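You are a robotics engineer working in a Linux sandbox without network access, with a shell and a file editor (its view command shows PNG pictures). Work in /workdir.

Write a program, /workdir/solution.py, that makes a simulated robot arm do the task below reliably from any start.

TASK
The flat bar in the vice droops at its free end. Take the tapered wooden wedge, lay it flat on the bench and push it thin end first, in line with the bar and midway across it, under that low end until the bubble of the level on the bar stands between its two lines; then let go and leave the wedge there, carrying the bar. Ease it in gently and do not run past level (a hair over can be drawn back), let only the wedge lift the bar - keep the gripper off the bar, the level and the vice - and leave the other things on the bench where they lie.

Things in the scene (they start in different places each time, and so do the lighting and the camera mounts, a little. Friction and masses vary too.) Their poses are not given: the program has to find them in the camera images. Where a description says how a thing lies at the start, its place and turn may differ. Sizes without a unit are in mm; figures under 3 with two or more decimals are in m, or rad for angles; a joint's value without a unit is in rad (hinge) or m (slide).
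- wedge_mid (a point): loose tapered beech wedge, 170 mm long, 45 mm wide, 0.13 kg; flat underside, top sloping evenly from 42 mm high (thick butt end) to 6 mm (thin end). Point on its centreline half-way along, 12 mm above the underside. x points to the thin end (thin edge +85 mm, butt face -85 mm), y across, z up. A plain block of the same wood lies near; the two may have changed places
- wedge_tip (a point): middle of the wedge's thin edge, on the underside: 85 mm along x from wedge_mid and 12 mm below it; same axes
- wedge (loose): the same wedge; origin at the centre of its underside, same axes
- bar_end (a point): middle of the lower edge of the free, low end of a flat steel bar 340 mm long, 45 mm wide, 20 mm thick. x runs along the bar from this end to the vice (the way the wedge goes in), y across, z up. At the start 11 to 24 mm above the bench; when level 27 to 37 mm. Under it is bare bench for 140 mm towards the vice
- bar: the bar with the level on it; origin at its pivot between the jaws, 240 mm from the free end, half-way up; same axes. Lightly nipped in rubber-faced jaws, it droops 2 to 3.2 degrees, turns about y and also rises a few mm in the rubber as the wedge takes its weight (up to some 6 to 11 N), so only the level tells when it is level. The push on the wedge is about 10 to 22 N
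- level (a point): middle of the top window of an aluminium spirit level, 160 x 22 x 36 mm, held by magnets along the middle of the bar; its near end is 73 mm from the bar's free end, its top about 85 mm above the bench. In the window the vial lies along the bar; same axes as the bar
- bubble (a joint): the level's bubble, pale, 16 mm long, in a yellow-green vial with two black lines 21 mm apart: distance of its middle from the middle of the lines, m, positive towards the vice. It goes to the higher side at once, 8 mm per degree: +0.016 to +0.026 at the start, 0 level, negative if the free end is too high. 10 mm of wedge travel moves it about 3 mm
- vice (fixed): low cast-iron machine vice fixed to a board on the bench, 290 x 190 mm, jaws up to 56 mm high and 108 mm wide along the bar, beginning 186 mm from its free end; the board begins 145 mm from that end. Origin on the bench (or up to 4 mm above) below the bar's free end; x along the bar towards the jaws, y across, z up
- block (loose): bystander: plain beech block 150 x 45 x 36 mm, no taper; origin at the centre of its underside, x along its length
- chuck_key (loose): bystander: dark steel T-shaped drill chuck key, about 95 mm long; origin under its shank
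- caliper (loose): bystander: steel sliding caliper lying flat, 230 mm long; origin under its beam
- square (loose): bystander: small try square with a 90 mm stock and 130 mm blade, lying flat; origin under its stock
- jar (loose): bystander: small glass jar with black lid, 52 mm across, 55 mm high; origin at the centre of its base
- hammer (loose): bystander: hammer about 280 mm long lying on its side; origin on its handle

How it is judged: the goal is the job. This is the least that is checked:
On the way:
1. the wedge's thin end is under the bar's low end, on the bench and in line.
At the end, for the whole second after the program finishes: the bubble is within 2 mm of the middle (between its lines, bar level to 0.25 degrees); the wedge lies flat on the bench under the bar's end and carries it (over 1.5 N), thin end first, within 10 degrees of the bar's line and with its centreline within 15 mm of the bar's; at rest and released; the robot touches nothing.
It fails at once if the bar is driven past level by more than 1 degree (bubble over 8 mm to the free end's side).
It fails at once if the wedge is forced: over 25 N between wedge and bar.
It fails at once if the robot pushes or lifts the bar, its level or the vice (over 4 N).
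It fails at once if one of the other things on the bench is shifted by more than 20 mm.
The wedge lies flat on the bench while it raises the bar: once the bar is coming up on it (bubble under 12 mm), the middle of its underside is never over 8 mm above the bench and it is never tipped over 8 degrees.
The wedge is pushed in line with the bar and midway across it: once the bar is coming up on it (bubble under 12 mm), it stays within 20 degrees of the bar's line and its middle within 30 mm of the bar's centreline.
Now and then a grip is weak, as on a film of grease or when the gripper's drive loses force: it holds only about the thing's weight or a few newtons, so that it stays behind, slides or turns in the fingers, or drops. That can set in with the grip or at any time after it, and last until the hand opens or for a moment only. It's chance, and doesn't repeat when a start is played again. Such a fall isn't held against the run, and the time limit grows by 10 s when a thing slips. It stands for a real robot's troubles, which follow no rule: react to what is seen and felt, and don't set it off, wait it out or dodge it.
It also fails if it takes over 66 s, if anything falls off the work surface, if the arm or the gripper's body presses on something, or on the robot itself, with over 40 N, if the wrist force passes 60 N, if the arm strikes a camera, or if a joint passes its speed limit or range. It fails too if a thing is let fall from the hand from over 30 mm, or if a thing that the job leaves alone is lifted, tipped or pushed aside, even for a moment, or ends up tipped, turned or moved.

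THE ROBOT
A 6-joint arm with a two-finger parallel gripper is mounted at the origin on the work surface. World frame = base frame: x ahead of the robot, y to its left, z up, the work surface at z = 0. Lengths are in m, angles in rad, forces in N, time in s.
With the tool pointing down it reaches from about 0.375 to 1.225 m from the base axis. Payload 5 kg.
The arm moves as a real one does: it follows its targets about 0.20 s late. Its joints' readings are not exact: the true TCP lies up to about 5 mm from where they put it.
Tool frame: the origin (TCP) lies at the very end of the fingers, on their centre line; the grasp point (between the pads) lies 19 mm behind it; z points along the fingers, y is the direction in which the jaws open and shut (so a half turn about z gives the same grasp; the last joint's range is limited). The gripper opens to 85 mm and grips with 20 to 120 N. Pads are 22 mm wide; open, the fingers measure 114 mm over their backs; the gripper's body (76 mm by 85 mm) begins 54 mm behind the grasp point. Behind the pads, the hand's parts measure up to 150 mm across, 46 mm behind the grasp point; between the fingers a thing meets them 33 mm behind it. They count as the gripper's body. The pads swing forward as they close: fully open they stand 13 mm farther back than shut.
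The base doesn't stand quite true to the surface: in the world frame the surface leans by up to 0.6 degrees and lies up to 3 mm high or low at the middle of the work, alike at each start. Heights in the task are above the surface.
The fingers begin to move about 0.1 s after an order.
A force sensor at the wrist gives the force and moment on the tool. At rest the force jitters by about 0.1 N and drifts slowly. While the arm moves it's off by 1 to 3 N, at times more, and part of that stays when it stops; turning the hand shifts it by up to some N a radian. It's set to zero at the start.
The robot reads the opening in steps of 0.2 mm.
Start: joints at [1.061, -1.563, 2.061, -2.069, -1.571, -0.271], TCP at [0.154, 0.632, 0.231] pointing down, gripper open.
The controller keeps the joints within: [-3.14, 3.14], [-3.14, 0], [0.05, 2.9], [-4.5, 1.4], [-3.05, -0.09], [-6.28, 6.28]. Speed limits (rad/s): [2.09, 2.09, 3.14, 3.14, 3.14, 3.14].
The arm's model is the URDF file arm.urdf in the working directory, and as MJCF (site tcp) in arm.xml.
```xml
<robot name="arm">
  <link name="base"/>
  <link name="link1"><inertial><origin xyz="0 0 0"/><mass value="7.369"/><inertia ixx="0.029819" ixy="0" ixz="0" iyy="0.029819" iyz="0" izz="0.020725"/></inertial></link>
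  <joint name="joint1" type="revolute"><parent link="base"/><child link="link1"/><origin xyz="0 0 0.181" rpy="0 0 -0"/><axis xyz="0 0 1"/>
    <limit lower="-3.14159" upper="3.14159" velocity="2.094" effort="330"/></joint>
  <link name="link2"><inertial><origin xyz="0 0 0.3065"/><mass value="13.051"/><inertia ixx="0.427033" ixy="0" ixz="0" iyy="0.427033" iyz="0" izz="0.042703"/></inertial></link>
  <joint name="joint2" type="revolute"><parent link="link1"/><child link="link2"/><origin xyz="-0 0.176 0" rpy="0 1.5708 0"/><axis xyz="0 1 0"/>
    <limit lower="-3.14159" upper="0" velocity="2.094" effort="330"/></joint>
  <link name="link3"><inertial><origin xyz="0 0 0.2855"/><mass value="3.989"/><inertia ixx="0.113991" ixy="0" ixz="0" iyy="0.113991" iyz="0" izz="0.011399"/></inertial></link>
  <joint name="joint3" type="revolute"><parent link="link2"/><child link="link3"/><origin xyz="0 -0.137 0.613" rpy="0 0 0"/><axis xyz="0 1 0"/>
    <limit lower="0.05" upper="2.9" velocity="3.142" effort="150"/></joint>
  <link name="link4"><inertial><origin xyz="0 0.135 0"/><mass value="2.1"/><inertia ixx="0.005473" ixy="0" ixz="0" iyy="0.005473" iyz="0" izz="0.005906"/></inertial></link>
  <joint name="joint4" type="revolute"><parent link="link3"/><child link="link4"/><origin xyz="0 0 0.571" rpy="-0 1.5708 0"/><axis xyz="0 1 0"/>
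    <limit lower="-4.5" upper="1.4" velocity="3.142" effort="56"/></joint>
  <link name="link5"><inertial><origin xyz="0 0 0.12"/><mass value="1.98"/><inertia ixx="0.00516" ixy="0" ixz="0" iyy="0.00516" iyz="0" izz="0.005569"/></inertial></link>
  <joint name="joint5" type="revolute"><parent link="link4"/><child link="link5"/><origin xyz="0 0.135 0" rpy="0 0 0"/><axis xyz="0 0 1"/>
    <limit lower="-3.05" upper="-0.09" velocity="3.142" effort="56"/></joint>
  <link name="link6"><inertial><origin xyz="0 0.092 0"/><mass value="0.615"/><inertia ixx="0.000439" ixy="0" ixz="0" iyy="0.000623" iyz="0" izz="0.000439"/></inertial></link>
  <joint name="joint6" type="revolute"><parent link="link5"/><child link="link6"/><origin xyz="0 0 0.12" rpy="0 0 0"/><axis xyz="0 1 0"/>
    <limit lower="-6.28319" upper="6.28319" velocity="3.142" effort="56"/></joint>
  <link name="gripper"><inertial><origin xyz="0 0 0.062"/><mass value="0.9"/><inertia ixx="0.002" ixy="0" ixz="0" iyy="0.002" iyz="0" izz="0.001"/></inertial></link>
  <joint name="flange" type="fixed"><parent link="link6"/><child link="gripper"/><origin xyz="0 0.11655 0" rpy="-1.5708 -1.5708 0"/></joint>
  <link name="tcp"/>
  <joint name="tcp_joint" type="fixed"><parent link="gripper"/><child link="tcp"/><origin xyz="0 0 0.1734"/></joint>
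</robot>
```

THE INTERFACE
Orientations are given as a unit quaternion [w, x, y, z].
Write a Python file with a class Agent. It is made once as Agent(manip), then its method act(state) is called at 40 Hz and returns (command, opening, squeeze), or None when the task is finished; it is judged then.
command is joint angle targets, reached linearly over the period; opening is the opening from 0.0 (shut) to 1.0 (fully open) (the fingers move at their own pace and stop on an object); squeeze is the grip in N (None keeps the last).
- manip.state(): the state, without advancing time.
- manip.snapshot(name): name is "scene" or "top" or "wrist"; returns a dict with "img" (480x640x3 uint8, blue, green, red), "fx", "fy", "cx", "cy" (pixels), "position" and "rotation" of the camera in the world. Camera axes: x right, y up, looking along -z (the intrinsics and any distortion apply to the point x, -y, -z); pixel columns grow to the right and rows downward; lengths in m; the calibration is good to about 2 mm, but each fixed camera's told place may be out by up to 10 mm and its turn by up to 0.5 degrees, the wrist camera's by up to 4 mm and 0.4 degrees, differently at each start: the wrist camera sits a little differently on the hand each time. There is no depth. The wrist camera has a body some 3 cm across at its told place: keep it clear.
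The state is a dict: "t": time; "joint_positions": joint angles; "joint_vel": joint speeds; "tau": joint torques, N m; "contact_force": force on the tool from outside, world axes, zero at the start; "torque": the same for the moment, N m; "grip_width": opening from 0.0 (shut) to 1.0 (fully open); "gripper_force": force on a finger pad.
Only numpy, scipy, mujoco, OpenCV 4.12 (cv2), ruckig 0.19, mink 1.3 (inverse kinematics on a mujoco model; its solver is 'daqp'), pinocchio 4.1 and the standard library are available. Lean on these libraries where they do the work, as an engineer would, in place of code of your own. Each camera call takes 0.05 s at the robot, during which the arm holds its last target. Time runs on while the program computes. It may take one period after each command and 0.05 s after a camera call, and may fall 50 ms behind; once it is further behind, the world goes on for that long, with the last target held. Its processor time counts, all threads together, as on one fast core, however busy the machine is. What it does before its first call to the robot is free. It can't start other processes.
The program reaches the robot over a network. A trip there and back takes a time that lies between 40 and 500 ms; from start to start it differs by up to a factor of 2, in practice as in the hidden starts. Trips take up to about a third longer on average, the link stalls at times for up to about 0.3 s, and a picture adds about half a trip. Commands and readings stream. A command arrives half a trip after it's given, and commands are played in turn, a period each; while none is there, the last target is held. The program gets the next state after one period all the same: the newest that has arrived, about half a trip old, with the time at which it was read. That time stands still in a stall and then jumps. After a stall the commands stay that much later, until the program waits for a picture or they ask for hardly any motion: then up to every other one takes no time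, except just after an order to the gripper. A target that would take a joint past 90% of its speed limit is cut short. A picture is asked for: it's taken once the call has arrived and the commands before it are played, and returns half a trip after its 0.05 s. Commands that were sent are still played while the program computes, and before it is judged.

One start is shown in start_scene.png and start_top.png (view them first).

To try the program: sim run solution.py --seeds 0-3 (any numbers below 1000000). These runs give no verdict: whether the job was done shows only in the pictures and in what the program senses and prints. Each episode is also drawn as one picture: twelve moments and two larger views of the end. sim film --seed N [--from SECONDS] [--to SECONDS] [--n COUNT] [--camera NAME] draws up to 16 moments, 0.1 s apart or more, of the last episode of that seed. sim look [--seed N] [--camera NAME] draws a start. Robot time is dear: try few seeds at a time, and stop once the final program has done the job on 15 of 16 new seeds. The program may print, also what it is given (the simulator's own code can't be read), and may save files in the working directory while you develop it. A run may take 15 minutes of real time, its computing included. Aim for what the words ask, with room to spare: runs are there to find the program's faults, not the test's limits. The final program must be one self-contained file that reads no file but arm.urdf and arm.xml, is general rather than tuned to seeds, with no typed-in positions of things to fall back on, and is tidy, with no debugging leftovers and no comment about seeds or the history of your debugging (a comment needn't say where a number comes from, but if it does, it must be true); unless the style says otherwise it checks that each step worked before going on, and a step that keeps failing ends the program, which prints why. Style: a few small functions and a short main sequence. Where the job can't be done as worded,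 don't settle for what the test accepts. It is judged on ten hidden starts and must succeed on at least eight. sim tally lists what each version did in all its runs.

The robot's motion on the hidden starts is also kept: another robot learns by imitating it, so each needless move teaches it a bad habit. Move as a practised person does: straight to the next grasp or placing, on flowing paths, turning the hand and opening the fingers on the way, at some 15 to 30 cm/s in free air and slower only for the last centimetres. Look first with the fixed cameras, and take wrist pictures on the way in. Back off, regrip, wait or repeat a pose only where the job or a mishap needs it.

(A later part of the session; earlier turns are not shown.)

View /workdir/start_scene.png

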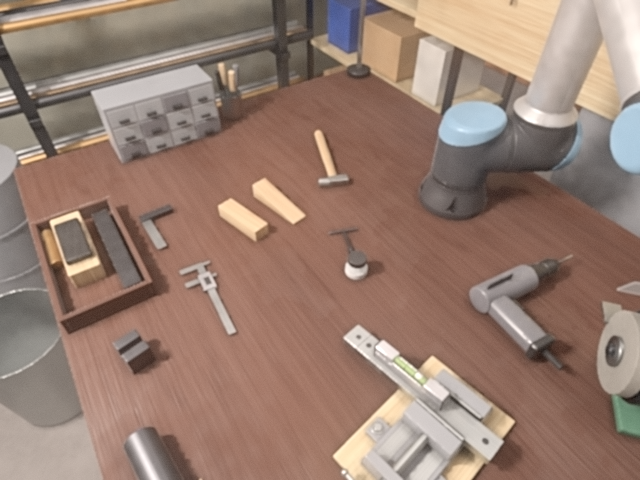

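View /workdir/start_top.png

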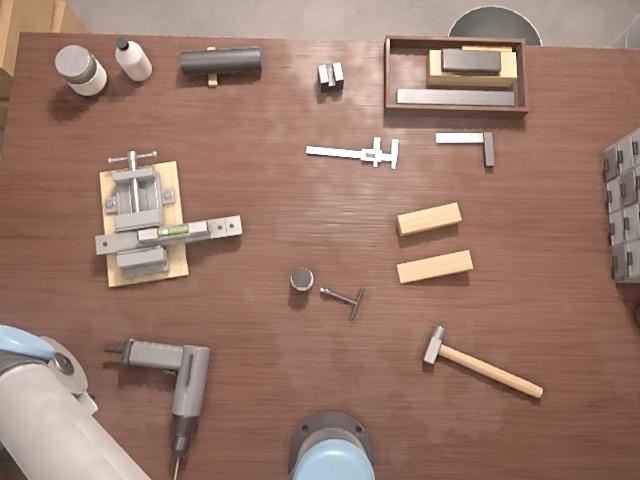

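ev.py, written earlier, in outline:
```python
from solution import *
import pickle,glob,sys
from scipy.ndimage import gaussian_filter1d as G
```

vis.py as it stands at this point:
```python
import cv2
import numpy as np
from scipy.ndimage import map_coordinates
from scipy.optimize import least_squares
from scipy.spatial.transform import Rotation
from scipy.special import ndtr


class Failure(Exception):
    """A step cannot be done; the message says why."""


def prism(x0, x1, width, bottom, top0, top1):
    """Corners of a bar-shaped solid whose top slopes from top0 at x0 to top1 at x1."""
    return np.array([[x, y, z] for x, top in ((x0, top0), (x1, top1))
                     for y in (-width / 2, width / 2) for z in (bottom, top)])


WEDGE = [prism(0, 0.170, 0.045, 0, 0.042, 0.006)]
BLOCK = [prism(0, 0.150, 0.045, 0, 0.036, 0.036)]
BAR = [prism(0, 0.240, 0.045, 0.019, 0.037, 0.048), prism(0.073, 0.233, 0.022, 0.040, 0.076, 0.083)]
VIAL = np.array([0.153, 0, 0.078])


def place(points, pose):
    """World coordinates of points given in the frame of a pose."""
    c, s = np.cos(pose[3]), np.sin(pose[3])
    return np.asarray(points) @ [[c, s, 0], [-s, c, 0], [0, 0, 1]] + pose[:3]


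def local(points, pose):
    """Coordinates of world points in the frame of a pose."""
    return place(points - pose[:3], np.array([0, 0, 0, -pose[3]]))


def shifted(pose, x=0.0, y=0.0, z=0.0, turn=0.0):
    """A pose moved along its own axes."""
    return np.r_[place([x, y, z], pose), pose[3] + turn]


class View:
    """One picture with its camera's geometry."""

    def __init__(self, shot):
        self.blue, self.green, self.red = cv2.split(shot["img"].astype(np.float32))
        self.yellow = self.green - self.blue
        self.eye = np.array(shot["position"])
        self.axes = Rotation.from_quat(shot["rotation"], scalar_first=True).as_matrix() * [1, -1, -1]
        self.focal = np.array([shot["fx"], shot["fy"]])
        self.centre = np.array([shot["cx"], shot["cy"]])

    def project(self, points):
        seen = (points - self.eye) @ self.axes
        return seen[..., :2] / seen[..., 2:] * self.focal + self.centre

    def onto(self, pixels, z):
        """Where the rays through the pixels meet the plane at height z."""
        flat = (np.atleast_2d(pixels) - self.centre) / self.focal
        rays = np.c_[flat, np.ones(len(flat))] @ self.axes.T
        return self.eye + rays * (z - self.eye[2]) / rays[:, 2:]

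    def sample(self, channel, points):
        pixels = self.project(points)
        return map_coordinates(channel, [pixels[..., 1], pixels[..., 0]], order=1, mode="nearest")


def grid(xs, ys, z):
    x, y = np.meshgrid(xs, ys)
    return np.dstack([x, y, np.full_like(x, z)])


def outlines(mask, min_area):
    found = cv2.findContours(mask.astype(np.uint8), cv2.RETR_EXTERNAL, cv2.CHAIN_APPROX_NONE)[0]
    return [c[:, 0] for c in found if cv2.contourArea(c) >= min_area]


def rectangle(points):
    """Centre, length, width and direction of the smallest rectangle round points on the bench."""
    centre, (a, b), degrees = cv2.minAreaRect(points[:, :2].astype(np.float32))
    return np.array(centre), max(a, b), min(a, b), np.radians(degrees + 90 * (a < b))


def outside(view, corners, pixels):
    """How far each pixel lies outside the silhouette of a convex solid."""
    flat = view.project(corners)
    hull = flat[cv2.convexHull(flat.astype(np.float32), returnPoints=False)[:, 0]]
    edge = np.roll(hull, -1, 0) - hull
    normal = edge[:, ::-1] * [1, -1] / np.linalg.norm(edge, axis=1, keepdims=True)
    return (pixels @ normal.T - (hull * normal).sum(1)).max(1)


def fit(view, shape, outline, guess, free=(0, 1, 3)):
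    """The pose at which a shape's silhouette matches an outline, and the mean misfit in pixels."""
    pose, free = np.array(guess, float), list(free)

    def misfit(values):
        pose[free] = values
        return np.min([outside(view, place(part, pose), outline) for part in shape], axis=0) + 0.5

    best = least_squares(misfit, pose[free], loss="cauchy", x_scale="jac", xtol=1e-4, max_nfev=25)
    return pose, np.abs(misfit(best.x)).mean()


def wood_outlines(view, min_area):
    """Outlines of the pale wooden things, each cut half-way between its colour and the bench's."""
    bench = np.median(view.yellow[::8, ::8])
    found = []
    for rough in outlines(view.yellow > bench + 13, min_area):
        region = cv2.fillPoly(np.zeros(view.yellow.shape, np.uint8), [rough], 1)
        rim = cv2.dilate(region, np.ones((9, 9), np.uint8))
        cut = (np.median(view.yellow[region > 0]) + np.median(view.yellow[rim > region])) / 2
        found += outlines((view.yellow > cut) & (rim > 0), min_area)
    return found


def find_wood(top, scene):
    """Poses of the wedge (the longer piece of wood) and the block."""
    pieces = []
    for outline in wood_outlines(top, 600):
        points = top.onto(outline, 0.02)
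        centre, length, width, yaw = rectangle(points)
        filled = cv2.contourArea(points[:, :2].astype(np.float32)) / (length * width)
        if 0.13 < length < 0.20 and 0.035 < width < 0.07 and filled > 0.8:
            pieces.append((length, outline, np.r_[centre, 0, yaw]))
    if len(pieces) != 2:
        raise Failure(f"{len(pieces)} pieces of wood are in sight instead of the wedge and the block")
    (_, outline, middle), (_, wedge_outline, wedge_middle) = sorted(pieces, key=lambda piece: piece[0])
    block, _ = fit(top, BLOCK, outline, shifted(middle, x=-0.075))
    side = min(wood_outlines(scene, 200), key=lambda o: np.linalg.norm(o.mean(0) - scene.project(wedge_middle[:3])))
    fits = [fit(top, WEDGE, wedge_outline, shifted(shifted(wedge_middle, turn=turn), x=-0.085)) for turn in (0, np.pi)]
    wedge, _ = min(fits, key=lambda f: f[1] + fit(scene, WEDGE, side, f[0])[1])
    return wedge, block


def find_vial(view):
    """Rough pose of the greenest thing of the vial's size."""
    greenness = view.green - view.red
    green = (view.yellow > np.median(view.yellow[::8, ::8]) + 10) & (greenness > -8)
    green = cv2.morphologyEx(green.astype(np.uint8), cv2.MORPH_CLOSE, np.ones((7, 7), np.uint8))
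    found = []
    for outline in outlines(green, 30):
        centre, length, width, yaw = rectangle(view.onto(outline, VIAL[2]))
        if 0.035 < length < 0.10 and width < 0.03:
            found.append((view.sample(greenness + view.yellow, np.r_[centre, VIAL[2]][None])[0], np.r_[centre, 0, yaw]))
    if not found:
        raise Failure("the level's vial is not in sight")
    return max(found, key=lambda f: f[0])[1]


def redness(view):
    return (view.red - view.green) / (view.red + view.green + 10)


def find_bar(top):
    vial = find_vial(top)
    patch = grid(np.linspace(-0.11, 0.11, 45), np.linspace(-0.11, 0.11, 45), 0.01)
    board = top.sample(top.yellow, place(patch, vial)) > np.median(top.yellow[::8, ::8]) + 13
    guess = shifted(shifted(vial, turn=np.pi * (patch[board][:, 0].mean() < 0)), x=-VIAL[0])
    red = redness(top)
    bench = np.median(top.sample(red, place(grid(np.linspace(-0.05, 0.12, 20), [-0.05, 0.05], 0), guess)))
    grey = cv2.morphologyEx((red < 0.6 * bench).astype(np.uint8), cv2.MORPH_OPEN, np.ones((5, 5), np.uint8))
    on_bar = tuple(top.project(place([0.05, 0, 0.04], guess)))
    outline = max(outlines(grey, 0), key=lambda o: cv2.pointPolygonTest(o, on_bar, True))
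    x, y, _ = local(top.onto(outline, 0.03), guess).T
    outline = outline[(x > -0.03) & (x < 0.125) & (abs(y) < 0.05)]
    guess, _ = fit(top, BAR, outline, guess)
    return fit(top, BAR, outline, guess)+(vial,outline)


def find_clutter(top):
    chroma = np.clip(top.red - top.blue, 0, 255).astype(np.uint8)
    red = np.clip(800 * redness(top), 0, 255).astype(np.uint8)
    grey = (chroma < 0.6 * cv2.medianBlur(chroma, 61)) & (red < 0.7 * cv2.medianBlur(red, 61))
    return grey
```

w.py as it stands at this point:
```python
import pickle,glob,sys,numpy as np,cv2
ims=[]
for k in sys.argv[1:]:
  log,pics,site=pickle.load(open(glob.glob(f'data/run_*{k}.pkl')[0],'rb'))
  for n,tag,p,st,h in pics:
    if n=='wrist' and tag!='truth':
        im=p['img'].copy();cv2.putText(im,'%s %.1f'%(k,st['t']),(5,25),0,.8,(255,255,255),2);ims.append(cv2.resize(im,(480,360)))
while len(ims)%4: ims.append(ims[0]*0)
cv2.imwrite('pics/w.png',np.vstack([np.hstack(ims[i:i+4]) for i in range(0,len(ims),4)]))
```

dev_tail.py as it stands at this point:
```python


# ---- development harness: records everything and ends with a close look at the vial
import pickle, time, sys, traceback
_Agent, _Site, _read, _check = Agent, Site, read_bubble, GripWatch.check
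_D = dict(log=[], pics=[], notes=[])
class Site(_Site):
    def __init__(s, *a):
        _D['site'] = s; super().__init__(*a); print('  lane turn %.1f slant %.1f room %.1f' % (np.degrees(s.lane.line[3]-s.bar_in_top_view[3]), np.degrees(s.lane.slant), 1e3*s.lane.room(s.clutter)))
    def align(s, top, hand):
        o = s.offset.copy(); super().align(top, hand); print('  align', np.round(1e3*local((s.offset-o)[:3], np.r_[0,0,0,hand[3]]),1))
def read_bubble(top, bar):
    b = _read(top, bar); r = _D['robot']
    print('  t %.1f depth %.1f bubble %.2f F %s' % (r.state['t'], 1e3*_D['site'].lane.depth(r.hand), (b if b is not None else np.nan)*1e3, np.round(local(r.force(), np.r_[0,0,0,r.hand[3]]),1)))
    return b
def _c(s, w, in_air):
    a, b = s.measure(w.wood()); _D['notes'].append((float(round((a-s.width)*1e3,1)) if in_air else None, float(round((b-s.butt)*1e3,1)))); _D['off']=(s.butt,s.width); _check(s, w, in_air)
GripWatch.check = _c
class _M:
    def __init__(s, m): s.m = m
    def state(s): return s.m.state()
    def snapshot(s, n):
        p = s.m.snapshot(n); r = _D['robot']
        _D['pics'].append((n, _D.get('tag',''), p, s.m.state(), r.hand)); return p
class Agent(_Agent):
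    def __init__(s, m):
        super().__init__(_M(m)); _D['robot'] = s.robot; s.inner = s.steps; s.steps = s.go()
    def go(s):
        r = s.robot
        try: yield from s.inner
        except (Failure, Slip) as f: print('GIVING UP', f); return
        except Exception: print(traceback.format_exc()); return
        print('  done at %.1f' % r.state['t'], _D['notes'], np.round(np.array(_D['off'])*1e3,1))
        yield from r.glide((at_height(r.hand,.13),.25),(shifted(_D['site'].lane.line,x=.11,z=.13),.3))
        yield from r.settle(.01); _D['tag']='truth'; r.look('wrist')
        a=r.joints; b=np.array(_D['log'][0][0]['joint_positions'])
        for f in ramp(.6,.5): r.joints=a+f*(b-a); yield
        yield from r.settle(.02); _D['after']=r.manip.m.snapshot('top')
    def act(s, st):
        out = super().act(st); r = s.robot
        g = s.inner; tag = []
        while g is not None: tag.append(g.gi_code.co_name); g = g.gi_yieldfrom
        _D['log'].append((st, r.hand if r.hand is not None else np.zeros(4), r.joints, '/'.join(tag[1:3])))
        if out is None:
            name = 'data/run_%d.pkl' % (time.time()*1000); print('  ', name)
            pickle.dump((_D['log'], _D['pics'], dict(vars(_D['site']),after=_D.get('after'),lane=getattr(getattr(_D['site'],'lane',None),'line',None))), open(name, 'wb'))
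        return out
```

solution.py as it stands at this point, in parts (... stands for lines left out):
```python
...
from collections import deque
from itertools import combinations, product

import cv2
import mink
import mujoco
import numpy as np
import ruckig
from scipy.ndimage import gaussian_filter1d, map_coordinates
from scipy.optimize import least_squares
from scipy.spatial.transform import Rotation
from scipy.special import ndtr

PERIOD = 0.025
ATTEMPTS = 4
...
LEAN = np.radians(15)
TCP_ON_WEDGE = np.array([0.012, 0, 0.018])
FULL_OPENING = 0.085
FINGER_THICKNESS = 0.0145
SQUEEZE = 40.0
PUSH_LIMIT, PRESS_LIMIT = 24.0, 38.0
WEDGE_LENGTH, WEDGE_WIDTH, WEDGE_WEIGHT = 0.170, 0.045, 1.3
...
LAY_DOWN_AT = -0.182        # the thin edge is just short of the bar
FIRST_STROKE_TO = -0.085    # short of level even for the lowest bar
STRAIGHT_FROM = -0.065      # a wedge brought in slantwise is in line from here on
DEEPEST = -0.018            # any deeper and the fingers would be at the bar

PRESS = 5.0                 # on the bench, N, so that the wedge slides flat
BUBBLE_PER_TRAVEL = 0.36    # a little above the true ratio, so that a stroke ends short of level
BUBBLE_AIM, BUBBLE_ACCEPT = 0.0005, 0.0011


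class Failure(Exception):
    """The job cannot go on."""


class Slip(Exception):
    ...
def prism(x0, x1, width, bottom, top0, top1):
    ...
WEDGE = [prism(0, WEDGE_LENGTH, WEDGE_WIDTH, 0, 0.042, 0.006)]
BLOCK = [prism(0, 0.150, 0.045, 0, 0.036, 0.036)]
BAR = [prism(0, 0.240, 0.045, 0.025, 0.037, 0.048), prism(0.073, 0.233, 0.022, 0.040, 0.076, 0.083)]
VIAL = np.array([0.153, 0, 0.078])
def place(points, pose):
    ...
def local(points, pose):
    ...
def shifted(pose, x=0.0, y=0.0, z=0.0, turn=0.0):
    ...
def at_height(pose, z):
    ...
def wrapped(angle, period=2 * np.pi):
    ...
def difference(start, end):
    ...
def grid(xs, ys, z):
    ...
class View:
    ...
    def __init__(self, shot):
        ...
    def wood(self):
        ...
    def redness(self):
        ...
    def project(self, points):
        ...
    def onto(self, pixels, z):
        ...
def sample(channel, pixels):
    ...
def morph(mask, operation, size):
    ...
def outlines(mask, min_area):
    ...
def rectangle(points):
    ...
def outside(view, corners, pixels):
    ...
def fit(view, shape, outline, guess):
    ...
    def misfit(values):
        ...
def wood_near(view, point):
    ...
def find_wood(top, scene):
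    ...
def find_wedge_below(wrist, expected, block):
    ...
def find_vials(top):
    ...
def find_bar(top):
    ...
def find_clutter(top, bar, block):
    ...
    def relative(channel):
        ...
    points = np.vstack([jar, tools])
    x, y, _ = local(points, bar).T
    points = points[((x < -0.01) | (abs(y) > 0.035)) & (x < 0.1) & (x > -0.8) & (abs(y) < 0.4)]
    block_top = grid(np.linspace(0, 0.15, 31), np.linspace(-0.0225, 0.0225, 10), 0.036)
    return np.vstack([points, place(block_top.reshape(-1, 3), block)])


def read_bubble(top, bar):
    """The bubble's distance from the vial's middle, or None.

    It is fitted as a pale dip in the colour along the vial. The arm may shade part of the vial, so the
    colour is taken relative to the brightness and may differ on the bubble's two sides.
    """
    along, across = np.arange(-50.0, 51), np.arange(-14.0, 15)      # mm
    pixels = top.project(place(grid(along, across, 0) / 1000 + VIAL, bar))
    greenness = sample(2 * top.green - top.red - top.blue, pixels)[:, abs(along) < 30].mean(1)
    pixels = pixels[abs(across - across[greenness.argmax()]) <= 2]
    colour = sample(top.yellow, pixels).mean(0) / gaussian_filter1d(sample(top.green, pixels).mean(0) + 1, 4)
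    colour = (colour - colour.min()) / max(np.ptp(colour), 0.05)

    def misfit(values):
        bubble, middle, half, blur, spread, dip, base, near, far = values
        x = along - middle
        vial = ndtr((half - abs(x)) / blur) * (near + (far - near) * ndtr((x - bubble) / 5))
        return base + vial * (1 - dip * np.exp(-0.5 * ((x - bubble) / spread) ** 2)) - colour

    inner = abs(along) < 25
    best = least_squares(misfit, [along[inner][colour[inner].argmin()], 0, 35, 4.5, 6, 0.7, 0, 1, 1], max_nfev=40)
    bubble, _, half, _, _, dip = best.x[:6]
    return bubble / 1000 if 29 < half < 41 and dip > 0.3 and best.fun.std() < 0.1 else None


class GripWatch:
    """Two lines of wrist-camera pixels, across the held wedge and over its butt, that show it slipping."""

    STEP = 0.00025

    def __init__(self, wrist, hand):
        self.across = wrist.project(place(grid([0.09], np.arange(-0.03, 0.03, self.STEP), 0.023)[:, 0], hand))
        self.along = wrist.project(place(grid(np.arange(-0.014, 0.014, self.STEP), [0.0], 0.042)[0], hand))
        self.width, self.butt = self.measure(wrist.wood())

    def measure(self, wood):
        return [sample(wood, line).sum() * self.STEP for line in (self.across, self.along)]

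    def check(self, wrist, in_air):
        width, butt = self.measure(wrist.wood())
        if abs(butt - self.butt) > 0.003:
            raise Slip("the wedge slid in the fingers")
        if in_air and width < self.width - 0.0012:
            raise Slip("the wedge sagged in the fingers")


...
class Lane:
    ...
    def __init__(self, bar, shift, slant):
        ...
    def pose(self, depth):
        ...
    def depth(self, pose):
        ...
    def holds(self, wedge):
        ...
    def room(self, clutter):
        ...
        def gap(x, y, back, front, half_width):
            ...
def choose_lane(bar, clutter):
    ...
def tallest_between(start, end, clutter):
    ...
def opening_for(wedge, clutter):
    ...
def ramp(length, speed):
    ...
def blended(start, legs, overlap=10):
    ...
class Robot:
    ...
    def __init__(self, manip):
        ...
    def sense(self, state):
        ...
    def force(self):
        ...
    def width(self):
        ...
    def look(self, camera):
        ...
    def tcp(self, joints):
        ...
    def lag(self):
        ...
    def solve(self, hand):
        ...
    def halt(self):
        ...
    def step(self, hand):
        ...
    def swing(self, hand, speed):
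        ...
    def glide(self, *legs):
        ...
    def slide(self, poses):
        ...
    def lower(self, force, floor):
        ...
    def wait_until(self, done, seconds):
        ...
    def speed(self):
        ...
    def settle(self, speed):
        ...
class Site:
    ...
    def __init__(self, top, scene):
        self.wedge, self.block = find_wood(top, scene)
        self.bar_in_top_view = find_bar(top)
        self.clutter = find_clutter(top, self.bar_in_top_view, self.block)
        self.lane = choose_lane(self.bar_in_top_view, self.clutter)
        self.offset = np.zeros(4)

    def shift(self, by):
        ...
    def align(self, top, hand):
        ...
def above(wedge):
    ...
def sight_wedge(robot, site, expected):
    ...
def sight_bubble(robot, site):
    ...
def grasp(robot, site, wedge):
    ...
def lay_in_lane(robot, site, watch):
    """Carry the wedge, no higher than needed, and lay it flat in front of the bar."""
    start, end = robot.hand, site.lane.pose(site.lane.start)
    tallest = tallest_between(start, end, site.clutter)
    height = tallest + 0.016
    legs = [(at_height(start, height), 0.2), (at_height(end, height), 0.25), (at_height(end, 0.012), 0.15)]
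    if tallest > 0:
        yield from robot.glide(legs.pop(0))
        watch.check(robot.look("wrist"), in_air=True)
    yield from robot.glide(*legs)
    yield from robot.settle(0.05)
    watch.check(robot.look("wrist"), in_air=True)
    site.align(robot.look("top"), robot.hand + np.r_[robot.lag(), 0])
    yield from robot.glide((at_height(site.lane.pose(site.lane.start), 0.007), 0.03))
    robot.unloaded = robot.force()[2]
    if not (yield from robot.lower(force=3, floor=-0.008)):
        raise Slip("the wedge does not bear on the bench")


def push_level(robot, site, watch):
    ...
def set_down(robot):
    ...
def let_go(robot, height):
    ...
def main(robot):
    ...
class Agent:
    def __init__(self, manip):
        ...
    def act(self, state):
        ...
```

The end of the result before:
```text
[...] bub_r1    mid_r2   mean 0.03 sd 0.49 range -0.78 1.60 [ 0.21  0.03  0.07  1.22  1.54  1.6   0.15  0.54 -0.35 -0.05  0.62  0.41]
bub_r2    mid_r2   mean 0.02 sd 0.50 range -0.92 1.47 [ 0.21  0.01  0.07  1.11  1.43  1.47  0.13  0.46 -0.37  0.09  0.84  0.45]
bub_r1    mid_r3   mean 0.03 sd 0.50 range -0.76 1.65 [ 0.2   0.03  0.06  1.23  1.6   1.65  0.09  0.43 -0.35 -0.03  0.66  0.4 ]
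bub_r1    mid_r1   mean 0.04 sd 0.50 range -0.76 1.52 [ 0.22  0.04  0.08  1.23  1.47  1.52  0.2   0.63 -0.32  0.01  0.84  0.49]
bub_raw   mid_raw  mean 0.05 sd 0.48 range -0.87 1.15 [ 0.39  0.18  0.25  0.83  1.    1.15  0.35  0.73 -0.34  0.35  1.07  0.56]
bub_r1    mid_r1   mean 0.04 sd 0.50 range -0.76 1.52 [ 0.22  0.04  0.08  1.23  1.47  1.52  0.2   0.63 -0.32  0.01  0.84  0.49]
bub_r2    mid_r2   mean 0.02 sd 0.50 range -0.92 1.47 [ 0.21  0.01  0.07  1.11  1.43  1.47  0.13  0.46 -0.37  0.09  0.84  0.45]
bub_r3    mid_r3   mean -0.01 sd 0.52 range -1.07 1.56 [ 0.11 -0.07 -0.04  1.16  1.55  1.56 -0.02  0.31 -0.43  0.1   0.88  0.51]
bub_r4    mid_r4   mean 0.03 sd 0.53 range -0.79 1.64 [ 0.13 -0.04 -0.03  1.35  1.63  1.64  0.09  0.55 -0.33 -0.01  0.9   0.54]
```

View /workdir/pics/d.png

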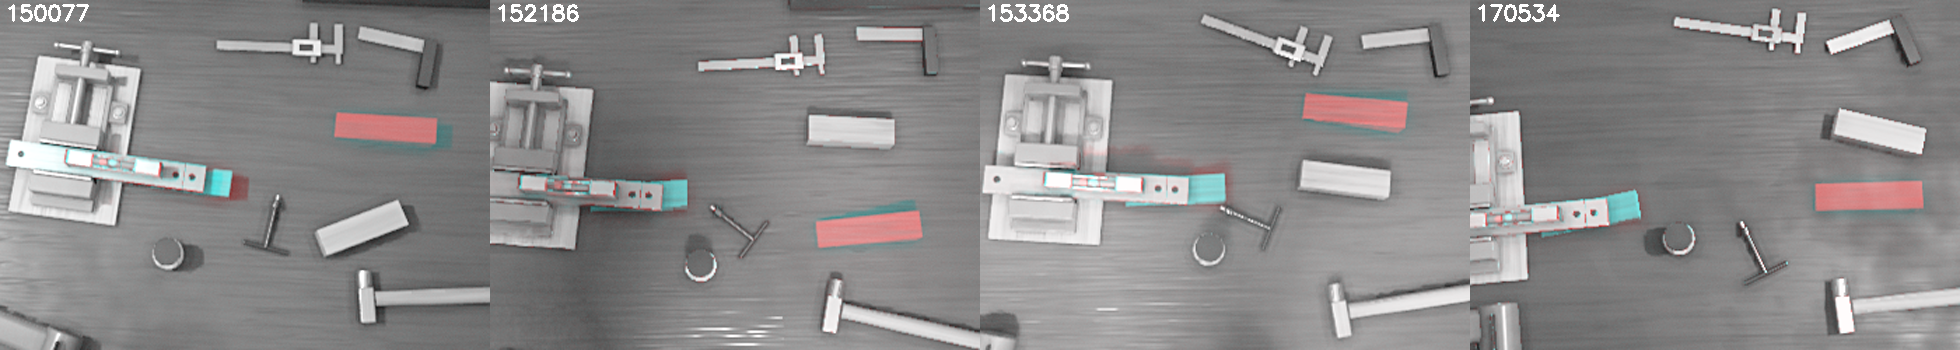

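```bash
cd /workdir; python - <<'E'
s=open('solution.py').read()
def rep(a,b):
    global s
    assert s.count(a)==1,a
    s=s.replace(a,b)
def sect(a,b,new):
    global s
    i=s.index(a);j=s.index(b,i);s=s[:i]+new+s[j:]
rep("import gaussian_filter1d, map_coordinates","import map_coordinates")
sect("def read_bubble","class GripWatch",'''def read_bubble(top, bar):
    """The bubble's distance from the vial's middle, or None.

    The colour along the vial gives its ends and, as a dip, the bubble; the arm may shade one side, so
    each side has its own strength. The dip is averaged with the bubble's sharper bright spot.
    """
    along, across = np.arange(-50.0, 51), np.arange(-14.0, 15)      # mm
    pixels = top.project(place(grid(along, across, 0) / 1000 + VIAL, bar))
    greenness = sample(2 * top.green - top.red - top.blue, pixels)[:, abs(along) < 30].mean(1)
    pixels = pixels[abs(across - across[greenness.argmax()]) <= 2]
    colour, pale = sample(top.yellow, pixels).mean(0), sample(top.blue, pixels).mean(0)
    colour = (colour - colour.min()) / max(np.ptp(colour), 10)

    def misfit(values):
        dip_at, middle, half, blur, spread, dip, base, near, far = values
        vial = ndtr((half - abs(along - middle)) / blur) * (near + (far - near) * ndtr((along - dip_at) / 5))
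        return base + vial * (1 - dip * np.exp(-0.5 * ((along - dip_at) / spread) ** 2)) - colour

    inner = abs(along) < 25
    best = least_squares(misfit, [along[inner][colour[inner].argmin()], 0, 35, 4.5, 6, 0.7, 0, 1, 1], max_nfev=40)
    dip_at, middle, half, _, _, dip = best.x[:6]
    if not (29 < half < 41 and abs(dip_at - middle) < 30 and dip > 0.3 and best.fun.std() < 0.1):
        return None
    near_dip = abs(along - dip_at) < 10
    spot = (pale[near_dip] - (pale[near_dip].max() + np.percentile(pale[inner], 30)) / 2).clip(1e-6)
    return ((dip_at + np.average(along[near_dip], weights=spot)) / 2 - middle) / 1000


''')
rep('''    def measure(self, wood):
''','''    def measure(self, wrist):
        wood = morph(wrist.wood(), cv2.MORPH_CLOSE, 17)     # closes streaks of glare
''')
s=s.replace("self.measure(wrist.wood())","self.measure(wrist)")
rep("0.0005, 0.0011","0.0005, 0.0013")
open('solution.py','w').write(s)
E
sed -i 's/s.measure(w.wood())/s.measure(w)/' dev_tail.py
cat > t10.py <<'E'
from solution import *
import pickle,glob,time
from ev import truth
np.set_printoptions(precision=1,suppress=True,linewidth=250)
e=[]
for f in sorted(glob.glob('data/run_*')):
    log,pics,site=pickle.load(open(f,'rb'));tops=[p[2] for p in pics if p[0]=='top']
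    out=[];g=None
    for p in pics:
        if p[0]!='wrist' or p[1]=='truth': continue
        if p[3]['grip_width']>.56: g=None;continue
        t=time.time();v=View(p[2])
        if g is None: g=GripWatch(v,p[4]);out.append('|');continue
        w,b=g.measure(v);out.append('%s%.1f'%('(%.1f)'%((w-g.width)*1e3) if p[4][2]>.005 else '',(b-g.butt)*1e3));t=time.time()-t
    print(f[-10:-4],*out)
    if '958093' in f or '170534' in f: print(np.array([read_bubble(View(p),site['bar_in_top_view'])*1e3 for p in tops]))
    if pics[-1][1]!='truth': continue
    tr=truth(pics[-1][2],site)[0]
    e+=[read_bubble(View(p),site['bar_in_top_view'])*1e3-tr for p in tops[-2:]]
e=np.array(e);print(e,e.mean(),e.std(),t)
E
python t10.py; python t8.py | grep -v turn
```

```text
029907 | (-0.3)0.0 0.0 0.1 0.1
030962 | (-0.3)0.1 (-0.6)0.0 0.0 0.0 0.0
031462 | (0.3)0.3 0.3 0.3
033018 | (0.0)0.0 0.3 0.3 0.3
204863 | (0.0)0.0 0.0 0.0 0.1
205135 | (-0.6)0.0 (-0.6)-0.3 0.0 0.0 0.0
205154 | (0.3)0.0 0.0 0.0 0.0
205837 | (0.0)0.0 (0.0)0.0 0.3 0.1 0.1
232723 | (-0.6)0.0 (-0.3)0.0 0.3 0.3 0.3
234409 | (0.0)0.3 (0.6)0.3 0.2 0.3 0.3 0.3
236057 | (-0.2)0.1 (-0.2)0.6 0.6 0.8 1.1
242275 | (-3.1)-2.4 | (-0.1)0.0 (-0.3)0.0 0.0 0.0 0.1
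434842 | (0.0)-0.1 | (0.0)-0.3 0.0 0.3 0.5
442482 | (0.0)0.0 | | (-0.2)0.0 (-0.2)0.0 0.0 0.0 0.0
476926 | (-0.3)-0.3 0.0 | 0.0 0.3 0.3
509452 | (0.0)0.0 | 0.0 0.0 0.0
939908 | (0.0)0.0 | 0.2 0.2 0.2
942055 | (-0.6)-0.1 (0.0)0.4 0.3 0.3 0.3 0.3
944212
946705 | | (-0.3)0.1 (-0.9)0.3 0.6 0.8 0.8
958093 | (0.0)0.0 (0.3)0.3 0.3 0.3 | 0.0 0.0 -0.3 -0.3 | -0.3 1.7 | 0.0
[18.5 10.3  1.8  2.6  2.5  1.2  1.5  2.1  3.5  3.2  2.4  3.1  2.2  3.1]
150077 | (-0.1)0.0 0.2 0.3 0.3
152186 | (-0.6)-0.1 (0.0)0.4 0.4 0.3 0.4
153368 | (0.0)0.3 (-0.0)0.5 0.6 0.5 0.6
170534 | (0.0)0.0 (0.3)0.3 0.3 0.3 0.3 | 0.0 0.0 -0.3 -0.3 | -0.1 0.0
[18.5 18.3 10.4  1.5  0.1  1.1  1.2 -0.7 -0.7 -0.1  1.2  1.4 -0.4  0.1]
[ 0.  -0.1  0.2  0.3 -0.4 -0.4  0.6  1.  -0.  -0.  -0.7 -0.8 -0.1 -0.2  0.2 -0.1  0.3  0.1 -0.9 -0.5  0.   0.4  0.2  0.1 -0.3 -0.6  0.3  0.3  0.7  1.   0.1  0.1  0.7  0.2 -0.5 -0.6 -0.4 -0.2  0.5  0.4  0.2  0.6  0.4  0.5  0.   0.6] 0.07251817530871148 0.45106580678456776 0.004151344299316406
looks/top_274.png bubble None
148 9 ['102', '123', '135', '202', '239', '259', '264', '267', '295']
```

```bash
cd /workdir; sed -i 's/self.width - 0.0012/self.width - 0.0015/; s/lower(force=3, floor=-0.008)/lower(force=6, floor=-0.008)/' solution.py; sed -n '/^# -* planning/,$p' solution.py; awk 'length>120{print FILENAME": "FNR": "length}' solution.py; wc -l solution.py
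```

```text
# ---------------------------------------------------------------- planning

class Lane:
    """The wedge's way in: the bar's own line unless something lies there.

    Both shares run from -1 to 1. `shift` moves the whole lane a little to one side;
    `slant` starts the wedge at an angle, which is taken out as it goes in.
    """

    def __init__(self, bar, shift, slant):
        self.line = shifted(bar, y=0.007 * shift, turn=-np.radians(7) * shift)
        self.slant = -np.radians(24) * slant
        self.start = LAY_DOWN_AT - WEDGE_WIDTH / 2 * abs(np.tan(self.slant + self.line[3] - bar[3]))

    def pose(self, depth):
        share = np.interp(depth, [LAY_DOWN_AT, STRAIGHT_FROM], [1, 0])
        return shifted(shifted(self.line, turn=share * self.slant), x=depth)

    def depth(self, pose):
        return -np.linalg.norm(pose[:2] - self.line[:2])

    def holds(self, wedge):
        """Whether the wedge can be slid on from where it lies."""
        depth = self.depth(wedge)
        return depth > self.start - 0.01 and np.linalg.norm(wedge[:2] - self.pose(depth)[:2]) < 0.02

    def room(self, clutter):
        """The least gap on the way. The fingers pass over the low tools, and widen at the height of the jar's lid."""
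        def gap(x, y, back, front, half_width):
            along, aside = np.maximum(back - x, x - front), abs(y) - half_width
            return np.hypot(along.clip(0), aside.clip(0)) + np.minimum(np.maximum(along, aside), 0)

        height = clutter[:, 2]
        fingers = WEDGE_WIDTH / 2 + FINGER_THICKNESS * (height > 0.03) + 0.005 * (height > 0.05)
        x, y, _ = np.array([local(clutter, self.pose(d)).T for d in np.linspace(self.start, -0.025, 17)]).swapaxes(0, 1)
        gaps = np.minimum(gap(x, y, 0, WEDGE_LENGTH, WEDGE_WIDTH / 2), gap(x, y, -0.012 * (height > 0.03), 0.024, fingers))
        return gaps.min(initial=1.0)


def choose_lane(bar, clutter):
    """The lane nearest the bar's line that leaves enough room, or else the roomiest."""
    x, y, _ = local(clutter, bar).T
    near = clutter[(x > -0.25) & (abs(y) < 0.17)]
    best, most = None, -0.003
    for shift, slant in sorted(product(np.linspace(-1, 1, 9), np.linspace(-1, 1, 17)),
                               key=lambda shares: abs(shares[0]) + 0.7 * abs(shares[1])):
        lane = Lane(bar, shift, slant)
        room = lane.room(near)
        if room > 0.007:
            return lane
        if room > most:
            best, most = lane, room
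    if best is None:
        raise Failure("something that must stay where it lies is in the wedge's way, close to the bar's end")
    return best


def tallest_between(start, end, clutter):
    """Height of the tallest thing that the wedge or the fingers pass over on a straight carry."""
    tallest = 0.0
    for pose in np.linspace(start, start + difference(start, end), 30):
        x, y, _ = local(clutter, pose).T
        under = (x > -0.02) & (x < WEDGE_LENGTH + 0.012) & (abs(y) < np.where(x < 0.04, 0.05, 0.035))
        tallest = max(tallest, clutter[under, 2].max(initial=0))
    return tallest


def opening_for(wedge, clutter):
    """As wide as is useful, but narrower when something lies beside the wedge's butt."""
    x, y, _ = local(clutter, wedge).T
    nearest = abs(y[(x > -0.025) & (x < 0.045)]).min(initial=1.0)
    return np.clip(2 * (nearest - FINGER_THICKNESS - 0.005), 0.055, 0.068)


def ramp(length, speed):
    """The share of a jerk-limited move that is done at the end of each period."""
    goal, path = ruckig.InputParameter(1), ruckig.Trajectory(1)
    length = max(length, 1e-5)
    goal.target_position, goal.max_velocity = [length], [speed]
    goal.max_acceleration, goal.max_jerk = [0.8], [5.0]
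    ruckig.Ruckig(1).calculate(goal, path)
    times = np.linspace(0, path.duration, int(path.duration / PERIOD) + 2)[1:]
    return np.array([path.at_time(t)[0][0] for t in times]) / length


def blended(start, legs, overlap=10):
    """Poses along straight legs (end, speed). Each starts some periods before the last ends, rounding the corner."""
    steps, here = np.zeros((0, 4)), start
    for end, speed in legs:
        move = difference(here, end)
        leg = np.outer(np.diff(ramp(np.linalg.norm(move * [1, 1, 1, 0.2]), speed), prepend=0), move)
        shared = min(overlap, len(steps), len(leg))
        leg[:shared] += steps[len(steps) - shared:]
        steps, here = np.vstack([steps[:len(steps) - shared], leg]), end
    return start + steps.cumsum(0)


# ---------------------------------------------------------------- robot

class Robot:
    """The newest readings, the current targets, and the basic motions."""

    def __init__(self, manip):
        self.manip = manip
        self.arm = mink.Configuration(mujoco.MjModel.from_xml_path("arm.xml"))
        self.task = mink.FrameTask("tcp", "site", position_cost=1.0, orientation_cost=1.0)
        self.forces = deque(maxlen=3)
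        self.state = self.joints = self.hand = None
        self.opening = FULL_OPENING
        self.holding = False
        self.unloaded = 0.0     # the vertical force read with the wedge held clear of the bench

    def sense(self, state):
        self.state = state
        self.forces.append(state["contact_force"])
        if self.joints is None:
            self.joints = np.array(state["joint_positions"])

    def force(self):
        return np.mean(self.forces, axis=0)

    def width(self):
        return self.state["grip_width"] * FULL_OPENING

    def look(self, camera):
        view = View(self.manip.snapshot(camera))
        self.state = self.manip.state()
        return view

    def tcp(self, joints):
        self.arm.update(joints)
        return self.arm.get_transform_frame_to_world("tcp", "site").translation()

    def lag(self):
        """From the hand's target to where it is."""
        return self.tcp(self.state["joint_positions"]) - self.tcp(self.joints)

    def solve(self, hand):
        turn = mink.SO3.from_rpy_radians(np.pi, -LEAN, hand[3])
        self.task.set_target(mink.SE3.from_rotation_and_translation(turn, place(TCP_ON_WEDGE, hand)))
        self.arm.update(self.joints)
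        for _ in range(60):
            step = mink.solve_ik(self.arm, [self.task], 1.0, "daqp", damping=1e-6)
            self.arm.integrate_inplace(step, 0.2 / max(0.2, abs(step).max()))
            if np.linalg.norm(self.task.compute_error(self.arm)) < 1e-5:
                return self.arm.q.copy()
        raise Failure("a pose is out of reach")

    def halt(self):
        """Take the target back to where the hand is."""
        self.hand = self.hand + np.r_[self.lag(), 0]
        self.joints = self.solve(self.hand)

    def step(self, hand):
        """Aim at a pose for one period, unless the wedge is gone or the hand has run into something."""
        if self.holding and self.width() < WEDGE_WIDTH - 0.008:
            raise Slip("the wedge left the fingers")
        if np.linalg.norm(self.force()[:2]) > PUSH_LIMIT or self.force()[2] > PRESS_LIMIT:
            self.halt()
            yield from self.settle(0.01)
            raise Slip("the hand met too much resistance")
        self.hand, self.joints = hand, self.solve(hand)
        yield

    def swing(self, hand, speed):
        """A long move through free air, in joint space."""
        start, end = self.joints, self.solve(hand)
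        track = np.array([self.tcp(joints) for joints in np.linspace(start, end, 12)])
        for share in ramp(np.linalg.norm(np.diff(track, axis=0), axis=1).sum(), speed):
            self.joints = start + share * (end - start)
            yield
        self.hand = hand

    def glide(self, *legs):
        for hand in blended(self.hand, legs):
            yield from self.step(hand)

    def slide(self, poses):
        """Move along the bench, rising or sinking to keep a light pressure on it."""
        for hand in poses:
            if self.state["gripper_force"] < SQUEEZE / 3:
                raise Slip("the grip went slack")
            excess = self.force()[2] - self.unloaded - PRESS
            yield from self.step(at_height(hand, self.hand[2] + 9e-5 * excess * PERIOD))

    def lower(self, force, floor):
        """Sink, creeping for the last millimetres. True if the bench pushes back before the floor is reached."""
        while self.force()[2] < self.unloaded + force:
            if self.hand[2] < floor:
                return False
            rate = np.clip(5 * (self.hand[2] - 0.003), 0.004, 0.03)
            yield from self.step(shifted(self.hand, z=-rate * PERIOD))
        self.halt()
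        return True

    def wait_until(self, done, seconds):
        for _ in range(round(seconds / PERIOD)):
            if done():
                return True
            yield
        return False

    def speed(self):
        joints = self.state["joint_positions"]
        return np.linalg.norm(self.tcp(joints + PERIOD * self.state["joint_vel"]) - self.tcp(joints)) / PERIOD

    def settle(self, speed):
        """Let the arm, which follows late, arrive and slow down below a speed."""
        yield
        yield from self.wait_until(lambda: self.speed() < speed and np.linalg.norm(self.lag()) < 0.003 + speed / 5, 0.8)


# ---------------------------------------------------------------- steps

class Site:
    """Where things are: as the top camera sees them, plus the offset from its view to the hand's readings."""

    def __init__(self, top, scene):
        self.wedge, self.block = find_wood(top, scene)
        self.bar_in_top_view = find_bar(top)
        self.clutter = find_clutter(top, self.bar_in_top_view, self.block)
        self.lane = choose_lane(self.bar_in_top_view, self.clutter)
        self.offset = np.zeros(4)

    def shift(self, by):
        by = np.array([by[0], by[1], 0, 0])
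        self.offset, self.block, self.lane.line = self.offset + by, self.block + by, self.lane.line + by
        self.clutter = self.clutter + by[:3]

    def align(self, top, hand):
        """Renew the offset from the held wedge, whose thin half the top camera sees next to the bar."""
        expected, thin_half = hand - self.offset, [0.12, 0, 0.015]
        seen, misfit = fit(top, WEDGE, wood_near(top, place(thin_half, expected)), expected)
        error = place(thin_half, expected) - place(thin_half, seen)
        if np.mean(misfit < 1.5) > 0.6 and np.linalg.norm(error) < 0.012:
            self.shift(error)


def above(wedge):
    """The pose from which the wrist camera sees the whole wedge."""
    return shifted(at_height(wedge, 0.12), x=0.035)


def sight_wedge(robot, site, expected):
    """Find the wedge with the wrist camera, moving only if its butt is not well in view."""
    for _ in range(4):
        yield from robot.settle(0.06)
        wedge = find_wedge_below(robot.look("wrist"), expected, site.block)
        if wedge is None:
            yield from robot.glide((shifted(robot.hand, x=-0.04, z=0.05), 0.2))
            continue
        ahead, aside, _ = local(robot.hand[:3], wedge)
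        if -0.04 < ahead < 0.062 and abs(aside) < 0.03:
            return wedge
        yield from robot.glide((above(wedge), 0.2))
    raise Failure("the wrist camera does not find the wedge lying flat")


def sight_bubble(robot, site):
    for _ in range(4):
        bubble = read_bubble(robot.look("top"), site.bar_in_top_view)
        if bubble is not None:
            return bubble
    raise Failure("the bubble cannot be read")


def grasp(robot, site, wedge):
    """Take the wedge by its butt, closing slowly at the last so as not to knock it against the bench."""
    robot.opening = opening_for(wedge, site.clutter)
    yield from robot.glide((wedge, 0.2))
    yield from robot.settle(0.04)
    robot.unloaded = robot.force()[2] - WEDGE_WEIGHT
    for robot.opening in np.linspace(WEDGE_WIDTH + 0.008, WEDGE_WIDTH - 0.002, 8):
        yield
    robot.opening = 0.0
    firm = yield from robot.wait_until(lambda: robot.state["gripper_force"] > SQUEEZE / 2, 0.8)
    if not firm or abs(robot.width() - WEDGE_WIDTH) > 0.006:
        raise Slip("the fingers did not close firmly on the wedge")
    robot.holding = True
    return GripWatch(robot.look("wrist"), robot.hand)


def lay_in_lane(robot, site, watch):
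    """Carry the wedge, no higher than needed, and lay it flat in front of the bar."""
    start, end = robot.hand, site.lane.pose(site.lane.start)
    tallest = tallest_between(start, end, site.clutter)
    height = tallest + 0.016
    legs = [(at_height(start, height), 0.2), (at_height(end, height), 0.25), (at_height(end, 0.012), 0.15)]
    if tallest > 0:
        yield from robot.glide(legs.pop(0))
        watch.check(robot.look("wrist"), in_air=True)
    yield from robot.glide(*legs)
    yield from robot.settle(0.05)
    watch.check(robot.look("wrist"), in_air=True)
    site.align(robot.look("top"), robot.hand + np.r_[robot.lag(), 0])
    yield from robot.glide((at_height(site.lane.pose(site.lane.start), 0.007), 0.03))
    robot.unloaded = robot.force()[2]
    if not (yield from robot.lower(force=6, floor=-0.008)):
        raise Slip("the wedge does not bear on the bench")


def push_level(robot, site, watch):
    """Push in ever shorter strokes, checking the grip and reading the bubble after each."""
    stroke = max(FIRST_STROKE_TO - site.lane.depth(robot.hand), 0)
    for _ in range(8):
        depth = site.lane.depth(robot.hand)
        if depth + stroke > DEEPEST:
            raise Failure("the wedge is all the way in and the bar is still not level")
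        astray = difference(site.lane.pose(depth), robot.hand)
        shares = ramp(abs(stroke) + np.linalg.norm(astray[:2]), np.clip(abs(stroke), 0.01, 0.04))
        yield from robot.slide(site.lane.pose(depth + share * stroke) + (1 - share) * astray for share in shares)
        yield from robot.settle(0.02)
        watch.check(robot.look("wrist"), in_air=False)
        bubble = sight_bubble(robot, site)
        if abs(bubble) < BUBBLE_AIM:
            return
        stroke = bubble / BUBBLE_PER_TRAVEL
    raise Failure("the bubble does not settle between its lines")


def set_down(robot):
    """After a slip, bring what is still in the fingers down to the bench."""
    robot.holding = False
    if robot.width() > WEDGE_WIDTH - 0.008 and robot.hand[2] > 0.005:
        yield from robot.lower(force=10, floor=0.002)


def let_go(robot, height):
    """Open the fingers just clear of the wedge and withdraw upwards, away from the bar."""
    robot.holding = False
    robot.opening = WEDGE_WIDTH + 0.008
    if not (yield from robot.wait_until(lambda: robot.width() > WEDGE_WIDTH + 0.004, 1.5)):
        raise Failure("the fingers do not open")
    yield from robot.glide((shifted(at_height(robot.hand, height), x=-0.015), 0.2))


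def main(robot):
    site = Site(robot.look("top"), robot.look("scene"))
    yield from robot.swing(above(site.wedge), 0.28)
    wedge = yield from sight_wedge(robot, site, site.wedge)
    site.shift(wedge - site.wedge)
    for _ in range(ATTEMPTS):
        try:
            watch = yield from grasp(robot, site, wedge)
            if not site.lane.holds(wedge):
                yield from lay_in_lane(robot, site, watch)
            yield from push_level(robot, site, watch)
            yield from let_go(robot, 0.07)
            bubble = sight_bubble(robot, site)
            print(f"wedge released, bubble at {bubble * 1000:+.1f} mm")
            if abs(bubble) < BUBBLE_ACCEPT:
                return
        except Slip as slip:
            print(f"taking the wedge again: {slip}")
            yield from set_down(robot)
            yield from let_go(robot, 0.15)
        wedge = yield from sight_wedge(robot, site, robot.hand)
    raise Failure(f"the bar is not level after {ATTEMPTS} attempts")


class Agent:
    def __init__(self, manip):
        self.robot = Robot(manip)
        self.steps = main(self.robot)

    def act(self, state):
        self.robot.sense(state)
        try:
            next(self.steps)
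        except StopIteration:
            return None
        except (Failure, Slip) as failure:
            print(f"giving up: {failure}")
            return None
        return self.robot.joints, self.robot.opening / FULL_OPENING, SQUEEZE
solution.py: 352: 123
691 solution.py
```

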